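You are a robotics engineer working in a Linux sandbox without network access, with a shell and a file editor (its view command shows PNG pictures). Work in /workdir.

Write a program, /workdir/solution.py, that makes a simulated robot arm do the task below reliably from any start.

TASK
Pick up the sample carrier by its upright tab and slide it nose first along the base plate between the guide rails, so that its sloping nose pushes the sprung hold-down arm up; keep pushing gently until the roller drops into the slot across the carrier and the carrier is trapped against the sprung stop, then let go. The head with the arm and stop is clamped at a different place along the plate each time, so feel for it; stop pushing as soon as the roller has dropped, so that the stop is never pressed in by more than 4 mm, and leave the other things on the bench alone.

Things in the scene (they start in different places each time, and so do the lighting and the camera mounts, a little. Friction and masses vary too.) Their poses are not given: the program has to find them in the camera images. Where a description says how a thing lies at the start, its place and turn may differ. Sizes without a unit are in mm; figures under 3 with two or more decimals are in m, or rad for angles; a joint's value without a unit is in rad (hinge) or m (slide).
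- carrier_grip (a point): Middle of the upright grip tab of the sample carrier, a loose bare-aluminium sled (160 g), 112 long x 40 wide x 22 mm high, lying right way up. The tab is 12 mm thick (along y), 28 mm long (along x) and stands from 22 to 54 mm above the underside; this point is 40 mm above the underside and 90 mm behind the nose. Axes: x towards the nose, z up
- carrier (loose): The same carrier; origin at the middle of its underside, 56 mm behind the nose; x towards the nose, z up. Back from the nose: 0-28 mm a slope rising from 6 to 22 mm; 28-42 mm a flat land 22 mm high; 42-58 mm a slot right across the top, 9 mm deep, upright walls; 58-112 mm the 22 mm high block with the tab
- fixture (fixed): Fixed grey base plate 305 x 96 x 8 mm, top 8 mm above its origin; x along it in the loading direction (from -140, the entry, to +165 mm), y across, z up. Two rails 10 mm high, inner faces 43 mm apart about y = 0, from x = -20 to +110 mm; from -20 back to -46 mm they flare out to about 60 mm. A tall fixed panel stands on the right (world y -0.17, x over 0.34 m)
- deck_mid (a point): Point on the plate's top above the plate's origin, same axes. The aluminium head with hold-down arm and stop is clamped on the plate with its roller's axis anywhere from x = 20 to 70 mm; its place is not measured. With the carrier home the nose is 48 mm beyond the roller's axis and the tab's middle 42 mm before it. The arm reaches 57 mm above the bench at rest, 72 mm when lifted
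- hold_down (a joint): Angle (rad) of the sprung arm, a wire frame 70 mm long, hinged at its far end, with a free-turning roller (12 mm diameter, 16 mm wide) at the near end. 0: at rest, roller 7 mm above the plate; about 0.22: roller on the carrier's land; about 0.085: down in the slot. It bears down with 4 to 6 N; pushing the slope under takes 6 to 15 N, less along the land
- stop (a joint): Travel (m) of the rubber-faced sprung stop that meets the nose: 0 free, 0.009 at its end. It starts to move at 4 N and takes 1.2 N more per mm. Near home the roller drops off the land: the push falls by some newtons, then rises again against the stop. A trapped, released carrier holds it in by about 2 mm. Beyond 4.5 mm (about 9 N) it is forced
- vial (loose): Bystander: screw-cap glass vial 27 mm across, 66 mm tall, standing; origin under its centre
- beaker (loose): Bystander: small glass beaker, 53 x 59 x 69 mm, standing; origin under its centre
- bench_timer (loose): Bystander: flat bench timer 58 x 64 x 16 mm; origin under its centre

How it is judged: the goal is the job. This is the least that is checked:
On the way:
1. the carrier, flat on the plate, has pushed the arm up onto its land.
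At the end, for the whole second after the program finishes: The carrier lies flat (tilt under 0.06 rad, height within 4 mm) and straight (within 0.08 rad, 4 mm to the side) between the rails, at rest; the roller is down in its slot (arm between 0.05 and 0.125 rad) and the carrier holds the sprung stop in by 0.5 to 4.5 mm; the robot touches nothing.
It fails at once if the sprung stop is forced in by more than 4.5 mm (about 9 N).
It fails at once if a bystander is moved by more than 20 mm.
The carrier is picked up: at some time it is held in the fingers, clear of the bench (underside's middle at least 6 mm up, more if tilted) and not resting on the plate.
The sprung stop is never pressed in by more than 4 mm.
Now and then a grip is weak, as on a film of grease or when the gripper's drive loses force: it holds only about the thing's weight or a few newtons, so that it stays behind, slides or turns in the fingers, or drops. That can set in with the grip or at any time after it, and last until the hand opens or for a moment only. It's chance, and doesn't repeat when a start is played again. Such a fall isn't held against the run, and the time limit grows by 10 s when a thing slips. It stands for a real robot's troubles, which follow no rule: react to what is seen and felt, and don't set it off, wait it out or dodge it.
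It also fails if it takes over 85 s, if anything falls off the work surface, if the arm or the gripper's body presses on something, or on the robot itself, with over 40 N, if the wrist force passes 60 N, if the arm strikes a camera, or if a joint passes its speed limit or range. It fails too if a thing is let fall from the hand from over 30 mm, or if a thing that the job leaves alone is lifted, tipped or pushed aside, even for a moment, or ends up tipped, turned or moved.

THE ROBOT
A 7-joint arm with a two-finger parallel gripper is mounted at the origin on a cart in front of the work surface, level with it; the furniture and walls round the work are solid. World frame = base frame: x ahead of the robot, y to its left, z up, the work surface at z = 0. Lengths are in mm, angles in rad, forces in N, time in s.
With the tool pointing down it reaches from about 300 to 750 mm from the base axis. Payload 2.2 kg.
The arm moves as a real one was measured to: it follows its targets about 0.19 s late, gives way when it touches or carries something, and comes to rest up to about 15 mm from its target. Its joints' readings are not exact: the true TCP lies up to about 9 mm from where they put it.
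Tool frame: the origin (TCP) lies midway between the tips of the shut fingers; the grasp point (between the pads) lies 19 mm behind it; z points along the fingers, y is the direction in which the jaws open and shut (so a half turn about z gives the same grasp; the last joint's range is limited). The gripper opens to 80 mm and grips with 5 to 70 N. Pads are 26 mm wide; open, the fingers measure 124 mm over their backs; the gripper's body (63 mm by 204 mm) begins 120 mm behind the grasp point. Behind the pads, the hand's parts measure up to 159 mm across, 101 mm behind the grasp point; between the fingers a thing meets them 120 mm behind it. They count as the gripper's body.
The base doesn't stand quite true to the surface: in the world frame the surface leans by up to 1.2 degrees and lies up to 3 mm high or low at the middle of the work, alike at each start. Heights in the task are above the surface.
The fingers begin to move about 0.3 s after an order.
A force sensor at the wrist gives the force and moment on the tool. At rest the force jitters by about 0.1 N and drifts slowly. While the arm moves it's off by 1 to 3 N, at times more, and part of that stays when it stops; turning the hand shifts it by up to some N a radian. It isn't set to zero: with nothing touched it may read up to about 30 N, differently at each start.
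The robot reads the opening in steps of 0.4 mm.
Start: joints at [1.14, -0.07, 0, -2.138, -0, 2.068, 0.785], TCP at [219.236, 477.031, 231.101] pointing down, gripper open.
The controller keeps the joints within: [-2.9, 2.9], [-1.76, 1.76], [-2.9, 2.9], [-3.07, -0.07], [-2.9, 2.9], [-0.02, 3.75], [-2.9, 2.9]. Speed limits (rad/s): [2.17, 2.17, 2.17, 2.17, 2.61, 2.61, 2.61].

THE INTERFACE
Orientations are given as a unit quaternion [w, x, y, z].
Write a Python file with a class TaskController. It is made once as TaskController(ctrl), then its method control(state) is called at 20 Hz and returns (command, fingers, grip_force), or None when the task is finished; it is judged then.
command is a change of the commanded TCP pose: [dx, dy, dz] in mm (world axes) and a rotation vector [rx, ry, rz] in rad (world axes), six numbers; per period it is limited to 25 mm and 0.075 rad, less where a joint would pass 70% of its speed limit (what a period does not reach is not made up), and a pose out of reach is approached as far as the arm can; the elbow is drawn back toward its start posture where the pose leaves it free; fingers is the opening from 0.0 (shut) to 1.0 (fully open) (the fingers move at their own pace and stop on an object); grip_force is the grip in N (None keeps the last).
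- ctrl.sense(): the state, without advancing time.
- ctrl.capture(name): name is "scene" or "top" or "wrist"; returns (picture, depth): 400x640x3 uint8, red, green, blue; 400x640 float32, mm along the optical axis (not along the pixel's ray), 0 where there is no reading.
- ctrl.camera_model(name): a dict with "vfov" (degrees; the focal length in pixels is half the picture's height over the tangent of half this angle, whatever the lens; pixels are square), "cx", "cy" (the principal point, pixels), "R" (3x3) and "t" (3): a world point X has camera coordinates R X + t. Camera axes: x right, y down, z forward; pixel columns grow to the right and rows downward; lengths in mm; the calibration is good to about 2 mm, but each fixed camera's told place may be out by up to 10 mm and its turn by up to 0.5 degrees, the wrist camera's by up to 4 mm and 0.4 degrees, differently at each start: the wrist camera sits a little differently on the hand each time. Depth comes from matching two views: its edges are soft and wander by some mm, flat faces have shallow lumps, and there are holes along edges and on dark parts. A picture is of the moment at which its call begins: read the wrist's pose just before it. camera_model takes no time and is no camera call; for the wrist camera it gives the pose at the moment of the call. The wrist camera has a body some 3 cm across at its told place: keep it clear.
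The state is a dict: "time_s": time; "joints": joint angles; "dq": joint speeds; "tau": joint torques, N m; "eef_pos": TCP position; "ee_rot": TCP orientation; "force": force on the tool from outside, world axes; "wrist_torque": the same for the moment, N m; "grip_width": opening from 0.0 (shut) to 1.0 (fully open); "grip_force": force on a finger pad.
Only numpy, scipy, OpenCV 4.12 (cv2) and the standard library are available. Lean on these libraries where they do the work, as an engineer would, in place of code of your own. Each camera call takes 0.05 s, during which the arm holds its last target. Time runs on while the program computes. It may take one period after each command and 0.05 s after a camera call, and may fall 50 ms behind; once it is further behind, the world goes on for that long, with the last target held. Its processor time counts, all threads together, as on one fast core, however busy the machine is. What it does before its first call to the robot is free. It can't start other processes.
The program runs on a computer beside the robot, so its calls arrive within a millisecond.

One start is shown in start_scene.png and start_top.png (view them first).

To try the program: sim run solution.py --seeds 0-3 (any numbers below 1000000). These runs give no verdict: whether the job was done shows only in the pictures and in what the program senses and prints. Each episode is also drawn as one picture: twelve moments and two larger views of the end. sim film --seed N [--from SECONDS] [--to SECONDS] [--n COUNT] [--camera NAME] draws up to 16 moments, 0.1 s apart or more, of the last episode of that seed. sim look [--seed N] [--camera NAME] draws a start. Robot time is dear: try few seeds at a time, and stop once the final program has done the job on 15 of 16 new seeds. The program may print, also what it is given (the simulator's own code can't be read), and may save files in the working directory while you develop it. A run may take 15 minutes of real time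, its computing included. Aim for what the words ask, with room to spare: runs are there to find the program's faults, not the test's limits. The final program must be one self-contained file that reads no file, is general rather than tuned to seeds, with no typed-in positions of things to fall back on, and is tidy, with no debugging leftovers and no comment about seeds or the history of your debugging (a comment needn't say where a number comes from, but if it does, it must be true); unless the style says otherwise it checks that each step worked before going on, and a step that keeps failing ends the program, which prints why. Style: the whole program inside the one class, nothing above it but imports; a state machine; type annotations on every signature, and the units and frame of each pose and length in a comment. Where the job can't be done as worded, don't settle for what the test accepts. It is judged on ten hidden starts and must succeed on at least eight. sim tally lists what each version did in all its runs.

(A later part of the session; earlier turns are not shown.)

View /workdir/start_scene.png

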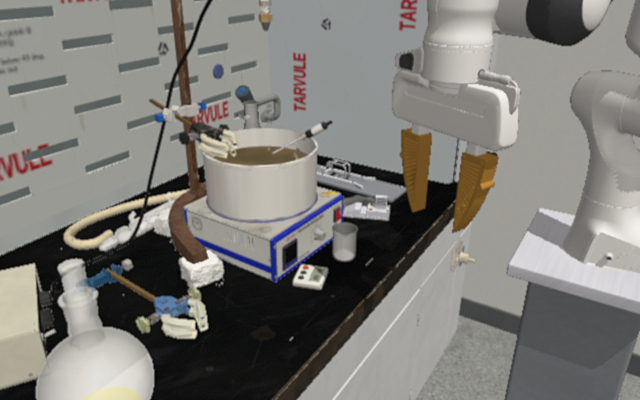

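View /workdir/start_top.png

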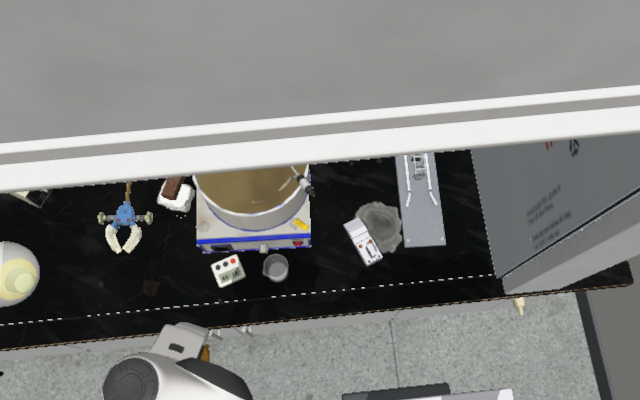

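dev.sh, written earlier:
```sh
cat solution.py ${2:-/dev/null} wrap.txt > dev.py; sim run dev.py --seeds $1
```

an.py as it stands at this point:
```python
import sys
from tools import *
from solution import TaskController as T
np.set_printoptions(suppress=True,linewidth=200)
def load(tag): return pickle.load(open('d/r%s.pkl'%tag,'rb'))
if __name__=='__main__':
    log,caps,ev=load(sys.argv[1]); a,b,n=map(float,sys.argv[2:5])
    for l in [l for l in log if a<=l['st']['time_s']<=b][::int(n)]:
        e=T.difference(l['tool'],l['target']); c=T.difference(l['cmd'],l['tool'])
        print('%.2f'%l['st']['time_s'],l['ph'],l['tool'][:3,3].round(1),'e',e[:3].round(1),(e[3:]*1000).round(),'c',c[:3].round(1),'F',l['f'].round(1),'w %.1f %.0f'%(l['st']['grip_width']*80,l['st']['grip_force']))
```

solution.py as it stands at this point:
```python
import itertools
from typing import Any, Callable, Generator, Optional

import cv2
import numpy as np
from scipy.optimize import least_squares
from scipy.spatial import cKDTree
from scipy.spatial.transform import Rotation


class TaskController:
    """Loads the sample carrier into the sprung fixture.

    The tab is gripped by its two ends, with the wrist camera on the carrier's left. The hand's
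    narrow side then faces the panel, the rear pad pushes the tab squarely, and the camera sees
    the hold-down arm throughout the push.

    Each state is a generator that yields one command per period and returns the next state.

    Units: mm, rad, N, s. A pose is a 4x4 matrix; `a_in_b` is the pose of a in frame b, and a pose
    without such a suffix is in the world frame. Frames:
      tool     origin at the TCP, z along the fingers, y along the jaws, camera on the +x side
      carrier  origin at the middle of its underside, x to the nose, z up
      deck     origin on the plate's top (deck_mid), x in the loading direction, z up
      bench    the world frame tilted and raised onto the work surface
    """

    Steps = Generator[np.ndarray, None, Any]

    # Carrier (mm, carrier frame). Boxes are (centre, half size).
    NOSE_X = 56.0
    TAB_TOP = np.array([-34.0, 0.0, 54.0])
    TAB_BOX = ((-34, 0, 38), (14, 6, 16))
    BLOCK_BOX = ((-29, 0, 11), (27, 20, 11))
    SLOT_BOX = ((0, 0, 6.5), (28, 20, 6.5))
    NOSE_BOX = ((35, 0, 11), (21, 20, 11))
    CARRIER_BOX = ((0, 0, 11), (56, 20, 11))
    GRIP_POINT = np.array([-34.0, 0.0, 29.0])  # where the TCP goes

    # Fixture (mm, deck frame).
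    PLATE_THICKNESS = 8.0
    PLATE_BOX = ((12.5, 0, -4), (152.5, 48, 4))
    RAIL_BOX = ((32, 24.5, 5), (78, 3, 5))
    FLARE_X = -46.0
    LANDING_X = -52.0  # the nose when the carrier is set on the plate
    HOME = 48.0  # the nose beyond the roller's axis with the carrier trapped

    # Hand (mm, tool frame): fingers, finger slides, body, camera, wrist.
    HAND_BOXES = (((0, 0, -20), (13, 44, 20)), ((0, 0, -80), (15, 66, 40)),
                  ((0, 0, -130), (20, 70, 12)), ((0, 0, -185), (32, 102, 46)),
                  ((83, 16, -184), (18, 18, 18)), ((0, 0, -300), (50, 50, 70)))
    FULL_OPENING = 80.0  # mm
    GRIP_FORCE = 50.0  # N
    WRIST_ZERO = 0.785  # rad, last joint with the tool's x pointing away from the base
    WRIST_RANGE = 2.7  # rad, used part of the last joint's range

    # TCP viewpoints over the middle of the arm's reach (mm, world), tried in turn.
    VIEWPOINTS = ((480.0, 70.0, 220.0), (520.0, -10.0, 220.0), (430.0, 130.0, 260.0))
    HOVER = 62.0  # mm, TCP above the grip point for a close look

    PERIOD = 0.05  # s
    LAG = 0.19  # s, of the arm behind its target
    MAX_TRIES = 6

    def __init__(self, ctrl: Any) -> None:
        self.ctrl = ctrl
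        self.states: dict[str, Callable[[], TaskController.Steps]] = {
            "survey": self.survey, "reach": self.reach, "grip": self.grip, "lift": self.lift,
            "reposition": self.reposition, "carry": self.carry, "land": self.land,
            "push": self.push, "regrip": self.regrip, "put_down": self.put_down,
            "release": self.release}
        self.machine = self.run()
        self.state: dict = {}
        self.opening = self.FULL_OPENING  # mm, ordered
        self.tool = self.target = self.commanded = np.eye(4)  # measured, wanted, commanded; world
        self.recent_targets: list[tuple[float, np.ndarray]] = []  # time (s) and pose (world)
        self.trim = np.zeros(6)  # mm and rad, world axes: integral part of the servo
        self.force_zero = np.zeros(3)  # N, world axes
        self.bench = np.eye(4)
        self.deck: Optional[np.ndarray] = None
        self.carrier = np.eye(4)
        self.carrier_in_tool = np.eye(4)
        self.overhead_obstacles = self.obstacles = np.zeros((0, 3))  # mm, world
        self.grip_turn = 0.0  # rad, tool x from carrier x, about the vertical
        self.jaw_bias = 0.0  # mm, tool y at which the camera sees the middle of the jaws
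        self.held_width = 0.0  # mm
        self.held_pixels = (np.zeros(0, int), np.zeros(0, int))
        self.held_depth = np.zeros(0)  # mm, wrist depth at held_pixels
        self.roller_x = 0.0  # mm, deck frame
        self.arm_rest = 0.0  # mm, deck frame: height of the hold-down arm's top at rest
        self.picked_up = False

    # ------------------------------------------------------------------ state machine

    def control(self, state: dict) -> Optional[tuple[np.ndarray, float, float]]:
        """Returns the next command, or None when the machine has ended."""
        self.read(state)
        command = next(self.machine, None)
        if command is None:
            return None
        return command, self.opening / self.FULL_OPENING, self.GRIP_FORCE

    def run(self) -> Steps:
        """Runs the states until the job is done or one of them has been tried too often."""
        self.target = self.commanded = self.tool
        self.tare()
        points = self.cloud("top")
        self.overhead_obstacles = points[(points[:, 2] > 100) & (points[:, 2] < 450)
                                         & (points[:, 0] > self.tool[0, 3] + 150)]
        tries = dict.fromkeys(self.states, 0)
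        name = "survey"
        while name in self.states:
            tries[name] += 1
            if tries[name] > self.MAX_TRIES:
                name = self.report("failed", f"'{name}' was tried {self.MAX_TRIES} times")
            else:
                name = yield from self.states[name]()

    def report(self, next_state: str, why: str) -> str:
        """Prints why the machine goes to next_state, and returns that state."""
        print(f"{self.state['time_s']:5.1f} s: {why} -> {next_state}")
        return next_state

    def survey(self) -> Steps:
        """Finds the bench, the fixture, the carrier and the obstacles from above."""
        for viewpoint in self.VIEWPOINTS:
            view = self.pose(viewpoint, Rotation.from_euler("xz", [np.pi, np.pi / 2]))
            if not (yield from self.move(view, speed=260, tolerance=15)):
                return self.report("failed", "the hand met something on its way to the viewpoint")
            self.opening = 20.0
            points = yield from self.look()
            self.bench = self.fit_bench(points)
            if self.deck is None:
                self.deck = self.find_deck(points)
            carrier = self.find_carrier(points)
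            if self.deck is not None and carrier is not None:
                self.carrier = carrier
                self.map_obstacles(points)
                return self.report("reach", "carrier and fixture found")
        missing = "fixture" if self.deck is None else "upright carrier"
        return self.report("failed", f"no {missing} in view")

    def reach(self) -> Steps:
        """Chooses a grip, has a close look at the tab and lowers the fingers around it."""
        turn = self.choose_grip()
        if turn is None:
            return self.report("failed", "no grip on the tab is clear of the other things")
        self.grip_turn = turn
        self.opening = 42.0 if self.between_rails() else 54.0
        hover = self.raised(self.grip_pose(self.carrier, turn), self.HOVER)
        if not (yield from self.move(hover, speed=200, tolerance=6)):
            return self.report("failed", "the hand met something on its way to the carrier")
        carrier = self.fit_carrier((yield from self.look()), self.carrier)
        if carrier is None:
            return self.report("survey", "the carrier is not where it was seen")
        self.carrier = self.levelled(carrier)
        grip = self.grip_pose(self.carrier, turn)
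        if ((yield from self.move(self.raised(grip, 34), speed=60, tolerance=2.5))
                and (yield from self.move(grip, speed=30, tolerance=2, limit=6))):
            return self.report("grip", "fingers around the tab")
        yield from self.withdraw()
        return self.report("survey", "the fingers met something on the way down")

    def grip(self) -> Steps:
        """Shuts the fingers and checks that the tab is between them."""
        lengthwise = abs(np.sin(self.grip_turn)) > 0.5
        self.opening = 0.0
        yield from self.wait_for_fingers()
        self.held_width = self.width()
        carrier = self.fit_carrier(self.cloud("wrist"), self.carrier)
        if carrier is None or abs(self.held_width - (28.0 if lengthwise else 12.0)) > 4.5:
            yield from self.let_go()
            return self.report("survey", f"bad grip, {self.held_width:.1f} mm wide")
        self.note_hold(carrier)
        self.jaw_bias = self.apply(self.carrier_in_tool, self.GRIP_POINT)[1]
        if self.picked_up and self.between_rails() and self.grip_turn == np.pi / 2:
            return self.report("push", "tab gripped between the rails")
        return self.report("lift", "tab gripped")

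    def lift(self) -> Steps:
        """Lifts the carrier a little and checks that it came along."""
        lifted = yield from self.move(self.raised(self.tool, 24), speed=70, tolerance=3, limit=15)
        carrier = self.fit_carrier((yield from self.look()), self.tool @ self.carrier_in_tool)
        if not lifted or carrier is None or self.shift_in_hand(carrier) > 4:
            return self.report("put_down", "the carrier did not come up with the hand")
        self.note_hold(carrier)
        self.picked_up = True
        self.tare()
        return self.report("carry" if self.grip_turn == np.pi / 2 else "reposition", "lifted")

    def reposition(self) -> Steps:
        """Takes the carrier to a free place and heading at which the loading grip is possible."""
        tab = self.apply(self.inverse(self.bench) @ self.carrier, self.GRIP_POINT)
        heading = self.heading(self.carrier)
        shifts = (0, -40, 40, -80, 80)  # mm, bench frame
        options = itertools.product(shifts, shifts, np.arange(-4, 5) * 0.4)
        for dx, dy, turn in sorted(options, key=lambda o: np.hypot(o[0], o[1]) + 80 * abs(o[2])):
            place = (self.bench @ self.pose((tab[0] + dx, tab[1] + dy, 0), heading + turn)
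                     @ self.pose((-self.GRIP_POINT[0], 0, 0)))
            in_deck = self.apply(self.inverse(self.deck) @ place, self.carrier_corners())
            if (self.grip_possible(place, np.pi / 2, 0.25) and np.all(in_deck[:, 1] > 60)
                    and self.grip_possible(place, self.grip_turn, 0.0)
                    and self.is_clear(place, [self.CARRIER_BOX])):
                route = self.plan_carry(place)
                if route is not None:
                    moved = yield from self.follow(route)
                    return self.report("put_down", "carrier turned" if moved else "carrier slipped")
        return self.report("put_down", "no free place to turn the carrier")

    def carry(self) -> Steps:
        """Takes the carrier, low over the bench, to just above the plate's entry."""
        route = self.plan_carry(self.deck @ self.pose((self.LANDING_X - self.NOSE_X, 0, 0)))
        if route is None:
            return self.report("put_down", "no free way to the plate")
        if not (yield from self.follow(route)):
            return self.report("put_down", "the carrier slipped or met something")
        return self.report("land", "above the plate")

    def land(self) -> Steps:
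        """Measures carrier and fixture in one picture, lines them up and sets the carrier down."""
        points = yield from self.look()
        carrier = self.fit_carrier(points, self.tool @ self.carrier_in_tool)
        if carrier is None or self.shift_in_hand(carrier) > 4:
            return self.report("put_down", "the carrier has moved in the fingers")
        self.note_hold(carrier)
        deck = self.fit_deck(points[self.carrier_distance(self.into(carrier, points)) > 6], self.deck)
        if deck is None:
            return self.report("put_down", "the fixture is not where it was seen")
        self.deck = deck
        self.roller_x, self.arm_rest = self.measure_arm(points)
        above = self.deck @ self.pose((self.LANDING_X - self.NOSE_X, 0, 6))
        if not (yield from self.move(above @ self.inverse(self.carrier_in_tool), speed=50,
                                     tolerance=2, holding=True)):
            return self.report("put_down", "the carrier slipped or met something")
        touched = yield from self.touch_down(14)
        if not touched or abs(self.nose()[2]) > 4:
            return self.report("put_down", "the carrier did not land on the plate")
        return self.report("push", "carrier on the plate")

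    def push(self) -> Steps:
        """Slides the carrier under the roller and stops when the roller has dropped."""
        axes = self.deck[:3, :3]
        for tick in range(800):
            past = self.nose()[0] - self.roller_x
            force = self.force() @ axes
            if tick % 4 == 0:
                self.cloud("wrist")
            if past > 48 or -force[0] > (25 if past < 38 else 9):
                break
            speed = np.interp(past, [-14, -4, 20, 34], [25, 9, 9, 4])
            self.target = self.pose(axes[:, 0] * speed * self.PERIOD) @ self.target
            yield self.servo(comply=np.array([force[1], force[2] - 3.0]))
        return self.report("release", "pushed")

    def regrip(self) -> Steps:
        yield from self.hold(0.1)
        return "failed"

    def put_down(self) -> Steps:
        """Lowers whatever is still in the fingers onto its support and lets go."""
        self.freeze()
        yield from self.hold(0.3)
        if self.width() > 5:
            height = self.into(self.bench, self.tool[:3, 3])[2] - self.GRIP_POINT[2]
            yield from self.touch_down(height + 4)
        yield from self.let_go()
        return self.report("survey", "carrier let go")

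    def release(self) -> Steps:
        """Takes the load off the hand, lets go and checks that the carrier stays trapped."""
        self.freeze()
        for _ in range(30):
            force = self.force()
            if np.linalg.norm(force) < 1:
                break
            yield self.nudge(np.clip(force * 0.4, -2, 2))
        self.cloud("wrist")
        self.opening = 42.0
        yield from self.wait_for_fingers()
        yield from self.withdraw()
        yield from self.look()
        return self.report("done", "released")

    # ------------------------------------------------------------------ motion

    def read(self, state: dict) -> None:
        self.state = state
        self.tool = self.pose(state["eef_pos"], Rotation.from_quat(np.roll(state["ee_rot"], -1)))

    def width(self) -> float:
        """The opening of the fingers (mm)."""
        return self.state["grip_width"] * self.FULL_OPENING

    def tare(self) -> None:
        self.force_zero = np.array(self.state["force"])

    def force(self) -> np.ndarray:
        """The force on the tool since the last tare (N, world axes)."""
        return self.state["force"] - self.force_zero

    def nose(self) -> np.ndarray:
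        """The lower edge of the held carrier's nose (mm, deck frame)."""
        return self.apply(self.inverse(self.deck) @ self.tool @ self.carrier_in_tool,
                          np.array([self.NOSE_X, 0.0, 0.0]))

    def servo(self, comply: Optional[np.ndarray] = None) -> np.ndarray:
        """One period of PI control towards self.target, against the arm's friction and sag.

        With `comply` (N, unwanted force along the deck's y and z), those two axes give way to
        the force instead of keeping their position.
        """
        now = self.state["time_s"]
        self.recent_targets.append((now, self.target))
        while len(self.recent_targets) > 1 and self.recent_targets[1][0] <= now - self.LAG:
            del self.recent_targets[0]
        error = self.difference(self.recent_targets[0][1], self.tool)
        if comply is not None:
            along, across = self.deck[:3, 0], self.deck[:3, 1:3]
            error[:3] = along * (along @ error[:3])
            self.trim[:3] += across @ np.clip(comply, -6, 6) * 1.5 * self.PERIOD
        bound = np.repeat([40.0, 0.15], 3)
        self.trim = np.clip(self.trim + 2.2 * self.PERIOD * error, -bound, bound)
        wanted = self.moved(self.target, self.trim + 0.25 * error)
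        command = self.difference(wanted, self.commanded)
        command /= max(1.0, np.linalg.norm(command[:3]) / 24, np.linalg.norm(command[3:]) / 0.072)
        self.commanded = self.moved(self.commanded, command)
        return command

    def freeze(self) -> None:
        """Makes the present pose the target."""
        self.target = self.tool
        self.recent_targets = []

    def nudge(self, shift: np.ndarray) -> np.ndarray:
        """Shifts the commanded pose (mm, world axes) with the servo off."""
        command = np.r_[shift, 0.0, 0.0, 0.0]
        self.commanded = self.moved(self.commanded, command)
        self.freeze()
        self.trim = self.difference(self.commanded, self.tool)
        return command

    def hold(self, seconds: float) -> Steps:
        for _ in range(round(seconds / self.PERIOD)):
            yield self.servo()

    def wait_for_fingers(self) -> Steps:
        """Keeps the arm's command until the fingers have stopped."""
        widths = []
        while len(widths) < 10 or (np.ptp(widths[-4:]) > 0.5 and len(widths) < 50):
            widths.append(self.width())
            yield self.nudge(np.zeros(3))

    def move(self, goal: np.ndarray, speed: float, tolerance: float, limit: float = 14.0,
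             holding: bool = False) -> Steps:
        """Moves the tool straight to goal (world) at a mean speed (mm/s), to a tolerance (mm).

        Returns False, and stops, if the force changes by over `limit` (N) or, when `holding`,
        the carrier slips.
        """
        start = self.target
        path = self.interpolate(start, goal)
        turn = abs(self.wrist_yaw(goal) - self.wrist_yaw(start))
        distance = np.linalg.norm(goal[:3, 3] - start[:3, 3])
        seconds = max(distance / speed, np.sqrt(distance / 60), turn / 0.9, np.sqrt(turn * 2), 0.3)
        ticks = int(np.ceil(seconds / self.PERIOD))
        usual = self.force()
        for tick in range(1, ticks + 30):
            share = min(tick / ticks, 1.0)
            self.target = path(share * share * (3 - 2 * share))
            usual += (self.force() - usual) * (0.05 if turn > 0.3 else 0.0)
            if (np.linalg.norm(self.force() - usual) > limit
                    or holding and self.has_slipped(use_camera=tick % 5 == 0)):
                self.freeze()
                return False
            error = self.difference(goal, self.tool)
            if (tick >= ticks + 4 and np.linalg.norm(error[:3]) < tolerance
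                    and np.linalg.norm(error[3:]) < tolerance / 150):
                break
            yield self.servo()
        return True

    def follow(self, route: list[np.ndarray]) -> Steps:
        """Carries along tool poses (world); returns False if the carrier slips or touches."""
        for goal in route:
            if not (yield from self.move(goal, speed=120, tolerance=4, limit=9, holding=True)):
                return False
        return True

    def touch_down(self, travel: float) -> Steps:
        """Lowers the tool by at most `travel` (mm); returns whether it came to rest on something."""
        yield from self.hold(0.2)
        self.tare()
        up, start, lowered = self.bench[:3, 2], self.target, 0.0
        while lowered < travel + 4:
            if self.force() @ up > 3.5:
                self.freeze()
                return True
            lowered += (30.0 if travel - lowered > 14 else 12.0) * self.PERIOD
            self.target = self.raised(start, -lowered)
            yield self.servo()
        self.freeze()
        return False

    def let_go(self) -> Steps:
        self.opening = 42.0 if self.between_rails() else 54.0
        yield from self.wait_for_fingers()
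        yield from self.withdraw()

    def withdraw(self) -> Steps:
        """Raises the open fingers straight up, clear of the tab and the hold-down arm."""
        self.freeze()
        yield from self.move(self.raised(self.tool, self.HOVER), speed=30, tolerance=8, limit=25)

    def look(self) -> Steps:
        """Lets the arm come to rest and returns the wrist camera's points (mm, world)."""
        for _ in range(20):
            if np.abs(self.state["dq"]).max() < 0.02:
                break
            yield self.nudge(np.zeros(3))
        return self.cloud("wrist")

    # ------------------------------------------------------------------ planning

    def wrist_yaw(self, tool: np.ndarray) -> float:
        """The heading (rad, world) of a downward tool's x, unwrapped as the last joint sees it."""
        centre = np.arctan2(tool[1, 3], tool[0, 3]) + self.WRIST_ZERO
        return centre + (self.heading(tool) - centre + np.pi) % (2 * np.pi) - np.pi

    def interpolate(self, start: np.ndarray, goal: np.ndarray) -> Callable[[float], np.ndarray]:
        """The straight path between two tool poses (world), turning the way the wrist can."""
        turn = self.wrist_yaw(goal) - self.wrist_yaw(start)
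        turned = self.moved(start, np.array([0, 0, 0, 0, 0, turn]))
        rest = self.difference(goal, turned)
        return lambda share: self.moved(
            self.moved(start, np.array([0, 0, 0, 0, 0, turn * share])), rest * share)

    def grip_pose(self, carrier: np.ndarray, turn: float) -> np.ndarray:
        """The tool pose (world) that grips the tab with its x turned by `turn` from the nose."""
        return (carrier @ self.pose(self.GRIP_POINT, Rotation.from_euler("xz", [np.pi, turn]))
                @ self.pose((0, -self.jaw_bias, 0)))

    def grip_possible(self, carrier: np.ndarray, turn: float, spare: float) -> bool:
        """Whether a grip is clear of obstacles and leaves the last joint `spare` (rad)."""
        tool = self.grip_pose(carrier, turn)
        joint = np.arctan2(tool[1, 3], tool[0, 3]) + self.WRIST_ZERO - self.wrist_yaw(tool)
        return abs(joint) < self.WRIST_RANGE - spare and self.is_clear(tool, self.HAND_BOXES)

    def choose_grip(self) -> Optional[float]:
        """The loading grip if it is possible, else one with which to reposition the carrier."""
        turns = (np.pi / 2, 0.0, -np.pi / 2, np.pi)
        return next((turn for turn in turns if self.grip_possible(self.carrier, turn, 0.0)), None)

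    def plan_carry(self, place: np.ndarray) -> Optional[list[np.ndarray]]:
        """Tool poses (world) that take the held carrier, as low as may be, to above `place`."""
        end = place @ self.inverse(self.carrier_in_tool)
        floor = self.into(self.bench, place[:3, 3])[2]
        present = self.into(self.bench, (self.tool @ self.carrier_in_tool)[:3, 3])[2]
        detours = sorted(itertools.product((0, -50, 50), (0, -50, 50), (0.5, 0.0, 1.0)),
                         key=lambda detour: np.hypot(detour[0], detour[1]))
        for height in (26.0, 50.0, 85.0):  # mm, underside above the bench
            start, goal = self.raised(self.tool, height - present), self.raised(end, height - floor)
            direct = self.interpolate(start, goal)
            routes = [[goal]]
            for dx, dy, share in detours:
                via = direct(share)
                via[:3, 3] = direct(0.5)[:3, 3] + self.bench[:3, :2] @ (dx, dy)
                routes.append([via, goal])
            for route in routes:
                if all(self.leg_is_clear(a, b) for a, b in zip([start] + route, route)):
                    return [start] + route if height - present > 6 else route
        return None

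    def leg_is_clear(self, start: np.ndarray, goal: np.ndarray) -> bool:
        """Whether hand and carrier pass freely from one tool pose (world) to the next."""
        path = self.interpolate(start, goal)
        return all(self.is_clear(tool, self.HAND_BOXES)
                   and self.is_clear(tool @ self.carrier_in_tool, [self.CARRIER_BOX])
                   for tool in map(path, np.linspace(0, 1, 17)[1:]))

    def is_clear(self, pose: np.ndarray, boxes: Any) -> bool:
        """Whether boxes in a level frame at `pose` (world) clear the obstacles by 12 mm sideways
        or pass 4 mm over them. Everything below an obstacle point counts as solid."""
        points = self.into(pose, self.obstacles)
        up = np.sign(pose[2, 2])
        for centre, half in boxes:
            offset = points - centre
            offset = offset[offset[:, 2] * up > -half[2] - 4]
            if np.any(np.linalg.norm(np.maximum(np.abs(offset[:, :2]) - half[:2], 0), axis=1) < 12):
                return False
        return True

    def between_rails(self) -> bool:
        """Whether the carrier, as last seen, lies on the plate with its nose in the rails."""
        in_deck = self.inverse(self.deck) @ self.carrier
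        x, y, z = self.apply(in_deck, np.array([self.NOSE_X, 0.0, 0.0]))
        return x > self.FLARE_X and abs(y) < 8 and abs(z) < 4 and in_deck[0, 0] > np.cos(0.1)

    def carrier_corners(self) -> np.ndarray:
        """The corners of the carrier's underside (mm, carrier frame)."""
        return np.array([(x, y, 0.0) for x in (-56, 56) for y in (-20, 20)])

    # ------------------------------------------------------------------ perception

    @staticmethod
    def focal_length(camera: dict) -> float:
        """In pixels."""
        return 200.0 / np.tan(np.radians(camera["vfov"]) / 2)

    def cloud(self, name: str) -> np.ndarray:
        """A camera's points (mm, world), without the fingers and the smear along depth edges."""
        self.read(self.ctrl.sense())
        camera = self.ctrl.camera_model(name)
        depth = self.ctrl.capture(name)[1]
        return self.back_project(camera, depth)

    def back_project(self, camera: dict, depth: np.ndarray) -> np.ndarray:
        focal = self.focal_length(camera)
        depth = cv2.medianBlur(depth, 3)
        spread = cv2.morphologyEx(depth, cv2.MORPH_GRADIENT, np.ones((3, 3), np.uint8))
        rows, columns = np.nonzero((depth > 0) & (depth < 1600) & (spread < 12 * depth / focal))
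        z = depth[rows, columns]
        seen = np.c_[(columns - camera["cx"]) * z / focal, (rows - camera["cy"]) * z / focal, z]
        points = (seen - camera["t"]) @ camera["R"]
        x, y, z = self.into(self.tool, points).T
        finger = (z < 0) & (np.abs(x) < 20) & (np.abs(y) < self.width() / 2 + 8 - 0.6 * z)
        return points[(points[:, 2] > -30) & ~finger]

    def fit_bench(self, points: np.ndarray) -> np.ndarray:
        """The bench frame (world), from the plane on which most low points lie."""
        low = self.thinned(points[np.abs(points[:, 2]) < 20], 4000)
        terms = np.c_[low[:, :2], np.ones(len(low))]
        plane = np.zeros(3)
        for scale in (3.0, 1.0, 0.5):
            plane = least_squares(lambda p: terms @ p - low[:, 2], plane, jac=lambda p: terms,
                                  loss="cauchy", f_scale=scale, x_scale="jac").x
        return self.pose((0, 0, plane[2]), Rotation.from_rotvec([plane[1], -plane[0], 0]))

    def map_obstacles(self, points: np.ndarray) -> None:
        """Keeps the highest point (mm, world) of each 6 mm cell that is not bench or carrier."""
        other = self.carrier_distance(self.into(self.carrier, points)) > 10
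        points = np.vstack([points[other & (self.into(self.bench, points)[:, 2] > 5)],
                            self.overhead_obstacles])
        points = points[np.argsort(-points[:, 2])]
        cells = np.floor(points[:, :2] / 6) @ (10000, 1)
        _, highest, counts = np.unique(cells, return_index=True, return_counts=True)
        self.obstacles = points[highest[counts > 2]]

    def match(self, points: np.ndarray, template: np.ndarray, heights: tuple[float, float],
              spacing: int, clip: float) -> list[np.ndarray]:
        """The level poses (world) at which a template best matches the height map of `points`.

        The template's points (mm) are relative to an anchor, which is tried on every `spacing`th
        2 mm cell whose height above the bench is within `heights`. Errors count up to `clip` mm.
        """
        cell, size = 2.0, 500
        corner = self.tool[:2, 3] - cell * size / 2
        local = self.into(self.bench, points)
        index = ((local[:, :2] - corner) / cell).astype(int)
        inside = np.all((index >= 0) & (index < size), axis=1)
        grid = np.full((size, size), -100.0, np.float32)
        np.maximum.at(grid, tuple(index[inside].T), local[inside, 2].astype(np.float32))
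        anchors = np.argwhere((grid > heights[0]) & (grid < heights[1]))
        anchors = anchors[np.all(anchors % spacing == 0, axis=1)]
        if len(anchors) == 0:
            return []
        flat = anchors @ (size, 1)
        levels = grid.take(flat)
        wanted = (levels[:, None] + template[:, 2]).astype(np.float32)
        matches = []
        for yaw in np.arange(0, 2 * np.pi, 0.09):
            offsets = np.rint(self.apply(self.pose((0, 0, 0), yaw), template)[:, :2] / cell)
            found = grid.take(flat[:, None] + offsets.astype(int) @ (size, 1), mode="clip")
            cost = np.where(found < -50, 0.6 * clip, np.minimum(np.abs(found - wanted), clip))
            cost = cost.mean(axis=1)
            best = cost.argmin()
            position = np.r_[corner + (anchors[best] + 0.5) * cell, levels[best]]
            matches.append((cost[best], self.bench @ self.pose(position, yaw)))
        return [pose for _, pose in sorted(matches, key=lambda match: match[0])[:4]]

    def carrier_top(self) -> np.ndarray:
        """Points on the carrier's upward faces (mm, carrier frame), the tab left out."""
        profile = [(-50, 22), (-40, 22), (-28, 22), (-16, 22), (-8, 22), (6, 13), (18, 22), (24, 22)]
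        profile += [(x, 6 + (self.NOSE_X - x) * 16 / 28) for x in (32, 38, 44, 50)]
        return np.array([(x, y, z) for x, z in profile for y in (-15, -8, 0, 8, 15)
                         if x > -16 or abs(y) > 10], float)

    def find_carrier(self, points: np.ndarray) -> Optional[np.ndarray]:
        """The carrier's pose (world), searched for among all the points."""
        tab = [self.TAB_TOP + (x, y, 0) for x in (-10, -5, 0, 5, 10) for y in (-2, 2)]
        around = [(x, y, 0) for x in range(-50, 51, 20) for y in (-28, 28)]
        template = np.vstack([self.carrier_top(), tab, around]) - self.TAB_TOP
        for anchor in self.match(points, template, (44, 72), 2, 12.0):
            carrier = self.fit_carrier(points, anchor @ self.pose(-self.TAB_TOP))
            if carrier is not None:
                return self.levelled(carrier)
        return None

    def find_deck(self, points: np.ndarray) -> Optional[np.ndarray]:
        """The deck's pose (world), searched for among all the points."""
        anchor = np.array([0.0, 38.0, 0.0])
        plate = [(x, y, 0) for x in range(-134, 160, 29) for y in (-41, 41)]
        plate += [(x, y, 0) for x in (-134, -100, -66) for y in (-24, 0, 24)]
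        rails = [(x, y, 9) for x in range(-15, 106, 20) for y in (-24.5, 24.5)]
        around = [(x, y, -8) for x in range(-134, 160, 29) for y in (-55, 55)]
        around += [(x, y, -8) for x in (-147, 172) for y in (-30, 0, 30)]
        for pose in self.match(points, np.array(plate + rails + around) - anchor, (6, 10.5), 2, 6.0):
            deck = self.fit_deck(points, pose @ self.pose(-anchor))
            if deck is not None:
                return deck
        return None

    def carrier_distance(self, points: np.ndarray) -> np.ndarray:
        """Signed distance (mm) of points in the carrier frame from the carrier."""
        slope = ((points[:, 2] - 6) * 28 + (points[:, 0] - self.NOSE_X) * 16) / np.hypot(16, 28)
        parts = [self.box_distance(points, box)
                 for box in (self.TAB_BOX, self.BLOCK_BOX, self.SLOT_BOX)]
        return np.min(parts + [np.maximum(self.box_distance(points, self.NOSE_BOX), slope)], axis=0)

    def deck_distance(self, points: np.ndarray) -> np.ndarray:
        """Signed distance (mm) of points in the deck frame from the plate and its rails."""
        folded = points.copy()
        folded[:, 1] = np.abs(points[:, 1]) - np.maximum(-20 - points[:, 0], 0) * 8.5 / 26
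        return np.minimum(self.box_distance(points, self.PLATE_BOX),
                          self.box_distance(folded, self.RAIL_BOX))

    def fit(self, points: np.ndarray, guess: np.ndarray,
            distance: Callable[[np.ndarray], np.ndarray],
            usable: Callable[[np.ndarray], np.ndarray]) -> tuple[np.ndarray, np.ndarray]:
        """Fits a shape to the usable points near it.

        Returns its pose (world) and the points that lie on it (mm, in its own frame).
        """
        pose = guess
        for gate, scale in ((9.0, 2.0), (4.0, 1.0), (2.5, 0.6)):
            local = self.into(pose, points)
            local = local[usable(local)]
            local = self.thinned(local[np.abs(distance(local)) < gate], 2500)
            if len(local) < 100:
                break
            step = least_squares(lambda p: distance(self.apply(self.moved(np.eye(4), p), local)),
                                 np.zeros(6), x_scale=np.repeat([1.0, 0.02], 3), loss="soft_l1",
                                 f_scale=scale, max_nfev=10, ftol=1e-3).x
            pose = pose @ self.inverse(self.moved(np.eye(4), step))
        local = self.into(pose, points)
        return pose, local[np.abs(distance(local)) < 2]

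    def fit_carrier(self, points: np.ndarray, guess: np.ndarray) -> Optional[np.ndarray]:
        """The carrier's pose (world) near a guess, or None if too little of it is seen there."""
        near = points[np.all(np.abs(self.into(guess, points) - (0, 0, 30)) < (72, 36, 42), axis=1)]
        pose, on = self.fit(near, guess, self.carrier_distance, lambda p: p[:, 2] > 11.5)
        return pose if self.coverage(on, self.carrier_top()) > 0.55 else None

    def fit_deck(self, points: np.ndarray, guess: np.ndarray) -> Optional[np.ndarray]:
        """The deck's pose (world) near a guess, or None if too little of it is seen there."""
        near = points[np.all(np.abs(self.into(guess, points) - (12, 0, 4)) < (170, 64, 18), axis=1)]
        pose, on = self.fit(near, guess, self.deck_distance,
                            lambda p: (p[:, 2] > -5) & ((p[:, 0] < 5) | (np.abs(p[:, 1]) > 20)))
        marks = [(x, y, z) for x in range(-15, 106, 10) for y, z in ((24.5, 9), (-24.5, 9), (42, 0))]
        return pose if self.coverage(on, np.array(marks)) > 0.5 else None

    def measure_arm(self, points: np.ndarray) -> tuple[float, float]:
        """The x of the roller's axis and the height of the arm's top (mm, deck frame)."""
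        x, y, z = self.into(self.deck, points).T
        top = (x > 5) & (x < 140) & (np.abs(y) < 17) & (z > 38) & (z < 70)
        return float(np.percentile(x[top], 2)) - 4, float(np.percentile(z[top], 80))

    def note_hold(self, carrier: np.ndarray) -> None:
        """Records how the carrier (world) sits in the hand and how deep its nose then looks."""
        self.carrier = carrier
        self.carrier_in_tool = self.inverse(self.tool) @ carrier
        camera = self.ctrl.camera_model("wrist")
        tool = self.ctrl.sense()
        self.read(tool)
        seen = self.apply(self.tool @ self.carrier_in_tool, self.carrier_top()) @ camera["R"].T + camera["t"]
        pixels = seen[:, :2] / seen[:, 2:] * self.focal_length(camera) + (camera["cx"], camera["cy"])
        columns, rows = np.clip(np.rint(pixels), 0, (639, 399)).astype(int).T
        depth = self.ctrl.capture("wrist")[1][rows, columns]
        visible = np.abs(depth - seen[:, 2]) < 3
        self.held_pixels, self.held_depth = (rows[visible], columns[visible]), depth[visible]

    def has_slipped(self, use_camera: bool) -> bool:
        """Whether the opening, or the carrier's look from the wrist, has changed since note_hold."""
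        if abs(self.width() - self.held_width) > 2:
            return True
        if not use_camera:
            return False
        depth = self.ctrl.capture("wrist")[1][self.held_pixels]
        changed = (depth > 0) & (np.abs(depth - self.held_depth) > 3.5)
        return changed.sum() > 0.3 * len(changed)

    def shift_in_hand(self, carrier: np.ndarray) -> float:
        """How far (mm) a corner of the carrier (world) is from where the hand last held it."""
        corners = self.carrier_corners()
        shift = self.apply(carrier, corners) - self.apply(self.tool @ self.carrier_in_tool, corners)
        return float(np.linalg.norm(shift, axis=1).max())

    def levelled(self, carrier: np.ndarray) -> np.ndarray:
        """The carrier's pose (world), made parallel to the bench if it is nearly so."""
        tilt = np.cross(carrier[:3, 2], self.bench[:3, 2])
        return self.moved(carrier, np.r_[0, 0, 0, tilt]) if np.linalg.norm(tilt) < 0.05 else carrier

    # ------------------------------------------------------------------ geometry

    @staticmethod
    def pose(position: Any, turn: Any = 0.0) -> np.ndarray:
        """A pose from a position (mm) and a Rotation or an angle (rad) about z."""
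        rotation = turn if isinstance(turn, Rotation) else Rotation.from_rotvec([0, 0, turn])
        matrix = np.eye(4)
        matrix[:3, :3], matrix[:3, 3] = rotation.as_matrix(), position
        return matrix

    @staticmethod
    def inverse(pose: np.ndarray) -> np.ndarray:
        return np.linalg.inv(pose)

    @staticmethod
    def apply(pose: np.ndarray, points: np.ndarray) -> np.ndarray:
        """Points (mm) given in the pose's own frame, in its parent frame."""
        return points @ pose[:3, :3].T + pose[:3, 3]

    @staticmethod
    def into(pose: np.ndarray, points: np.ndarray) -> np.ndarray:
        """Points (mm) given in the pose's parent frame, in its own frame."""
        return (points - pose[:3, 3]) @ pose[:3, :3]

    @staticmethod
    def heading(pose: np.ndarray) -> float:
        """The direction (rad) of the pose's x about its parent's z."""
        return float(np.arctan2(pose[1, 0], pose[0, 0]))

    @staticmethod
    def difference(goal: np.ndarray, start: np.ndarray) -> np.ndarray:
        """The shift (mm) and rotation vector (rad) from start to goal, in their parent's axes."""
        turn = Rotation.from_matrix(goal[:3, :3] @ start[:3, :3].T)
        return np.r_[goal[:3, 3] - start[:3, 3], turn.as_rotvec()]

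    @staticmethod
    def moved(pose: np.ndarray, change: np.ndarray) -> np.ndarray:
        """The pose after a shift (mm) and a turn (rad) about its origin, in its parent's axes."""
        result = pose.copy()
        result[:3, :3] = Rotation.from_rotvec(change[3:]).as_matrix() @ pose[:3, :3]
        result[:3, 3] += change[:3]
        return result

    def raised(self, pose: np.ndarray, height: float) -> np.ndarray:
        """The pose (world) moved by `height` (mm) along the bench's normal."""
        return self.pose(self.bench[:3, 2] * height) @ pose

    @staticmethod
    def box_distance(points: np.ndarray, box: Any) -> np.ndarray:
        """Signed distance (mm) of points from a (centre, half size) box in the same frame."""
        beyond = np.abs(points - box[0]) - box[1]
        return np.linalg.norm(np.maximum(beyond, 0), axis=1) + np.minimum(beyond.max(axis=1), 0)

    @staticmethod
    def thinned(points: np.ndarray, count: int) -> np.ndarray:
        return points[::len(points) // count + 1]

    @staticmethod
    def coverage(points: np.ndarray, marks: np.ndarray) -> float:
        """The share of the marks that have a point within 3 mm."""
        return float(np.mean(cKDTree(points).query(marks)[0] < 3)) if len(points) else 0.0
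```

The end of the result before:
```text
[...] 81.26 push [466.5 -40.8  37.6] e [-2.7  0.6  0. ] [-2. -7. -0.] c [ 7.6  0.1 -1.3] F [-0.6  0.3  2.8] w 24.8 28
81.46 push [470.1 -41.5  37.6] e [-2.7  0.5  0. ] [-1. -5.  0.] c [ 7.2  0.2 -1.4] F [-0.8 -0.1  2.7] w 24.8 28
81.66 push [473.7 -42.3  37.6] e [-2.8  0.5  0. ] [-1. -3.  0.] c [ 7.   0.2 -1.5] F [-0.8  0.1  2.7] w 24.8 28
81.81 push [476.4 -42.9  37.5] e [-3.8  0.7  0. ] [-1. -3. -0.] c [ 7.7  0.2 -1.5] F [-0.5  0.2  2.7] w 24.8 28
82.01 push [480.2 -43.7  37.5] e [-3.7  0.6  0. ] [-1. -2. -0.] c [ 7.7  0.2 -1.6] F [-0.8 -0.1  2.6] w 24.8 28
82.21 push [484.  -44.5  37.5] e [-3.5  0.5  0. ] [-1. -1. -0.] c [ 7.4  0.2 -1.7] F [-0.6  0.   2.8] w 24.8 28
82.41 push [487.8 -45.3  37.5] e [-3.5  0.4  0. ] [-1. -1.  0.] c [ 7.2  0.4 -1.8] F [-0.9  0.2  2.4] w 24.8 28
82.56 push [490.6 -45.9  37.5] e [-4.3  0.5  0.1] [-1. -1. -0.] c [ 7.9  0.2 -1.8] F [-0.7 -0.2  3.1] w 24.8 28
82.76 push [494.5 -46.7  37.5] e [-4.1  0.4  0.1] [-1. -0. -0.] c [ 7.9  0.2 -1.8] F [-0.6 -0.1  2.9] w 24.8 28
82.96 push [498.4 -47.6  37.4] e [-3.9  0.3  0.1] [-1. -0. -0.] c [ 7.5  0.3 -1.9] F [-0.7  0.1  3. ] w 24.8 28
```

```bash
cd /workdir; rm d/r*; python3 - <<'E'
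s=open('solution.py').read()
def rep(a,b):
    global s
    assert s.count(a)==1,a
    s=s.replace(a,b)
rep("abs(self.held_width - (28.0 if lengthwise else 12.0)) > 4.5","not -7 < self.held_width - (28.0 if lengthwise else 12.0) < 2")
rep("GRIP_POINT = np.array([-34.0, 0.0, 29.0])","GRIP_POINT = np.array([-34.0, 0.0, 28.0])")
rep("max() < 0.02","max() < 0.08")
rep('''            self.opening = 20.0
''','')
rep('''        for viewpoint in self.VIEWPOINTS:
''','''        self.opening = 20.0
        for viewpoint in self.VIEWPOINTS:
''')
rep('''        depth = self.ctrl.capture(name)[1]
''','''        depth = self.ctrl.capture(name)[1]
        self.last_picture = (camera, depth)
''')
rep('''        camera = self.ctrl.camera_model("wrist")
        tool = self.ctrl.sense()
        self.read(tool)
        seen = self.apply(self.tool @ self.carrier_in_tool, self.carrier_top()) @ camera["R"].T + camera["t"]
''','''        camera, depth = self.last_picture
        seen = self.apply(carrier, self.carrier_top()) @ camera["R"].T + camera["t"]
''')
rep('''self.ctrl.capture("wrist")[1][rows, columns]''','depth[rows, columns]')
rep("self.held_width) > 2:","self.held_width) > 5:")
rep('''            if tick % 4 == 0:
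                self.cloud("wrist")
''','''            if tick % 4 == 0 and past > -20:
                self.ctrl.capture("wrist")
''')
open('solution.py','w').write(s)
s=open('wrap.txt').read()
rep("(s.log,s.caps,s.ev)","(s.log,[(n,st,m,cv2.imencode('.jpg',p)[1],cv2.imencode('.png',np.clip(d*30,0,65535).astype(np.uint16))[1],ph) for n,st,m,p,d,ph in s.caps],s.ev)")
rep("st['time_s']>83","st['time_s']>80")
rep("s.sv=1;","s.sv=1; r=None;")
open('wrap.txt','w').write(s)
s=open('an.py').read()
rep("def load(tag): return pickle.load(open('d/r%s.pkl'%tag,'rb'))","""def load(tag):
    l,c,e=pickle.load(open('d/r%s.pkl'%tag,'rb'))
    return l,[(n,st,m,cv2.imdecode(p,1),cv2.imdecode(d,-1).astype(np.float32)/30,ph) for n,st,m,p,d,ph in c],e""")
open('an.py','w').write(s)
E
bash dev.sh 0-1
```

```text
seed 0: ran (36.8 s, 0.95 s of it while the program computed)
  peaks (forces smoothed over 0.04 s; joint_speed as a share of its limit): {'wrist_N': 5.71, 'joint_speed': 0.46}
  printed:
      4.0 s: carrier and fixture found -> reach
      9.7 s: fingers around the tab -> grip
     10.5 s: tab gripped -> lift
     11.5 s: lifted -> carry
     14.3 s: above the plate -> land
     17.0 s: carrier on the plate -> push
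     31.7 s: pushed -> release
     35.0 s: released -> done
    tag +7.4
seed 1: ran (38.42 s, 0.97 s of it while the program computed)
  peaks (forces smoothed over 0.04 s; joint_speed as a share of its limit): {'wrist_N': 9.73, 'joint_speed': 0.54}
  printed:
      4.0 s: carrier and fixture found -> reach
     10.8 s: fingers around the tab -> grip
     11.7 s: tab gripped -> lift
     13.1 s: lifted -> carry
     16.2 s: above the plate -> land
     18.7 s: carrier on the plate -> push
     32.5 s: pushed -> release
     36.6 s: released -> done
    tag +2.2
seed 0 drawn, picture: /workdir/pics/film_14_0.png
seed 1 drawn, picture: /workdir/pics/film_14_1.png
2 run
```

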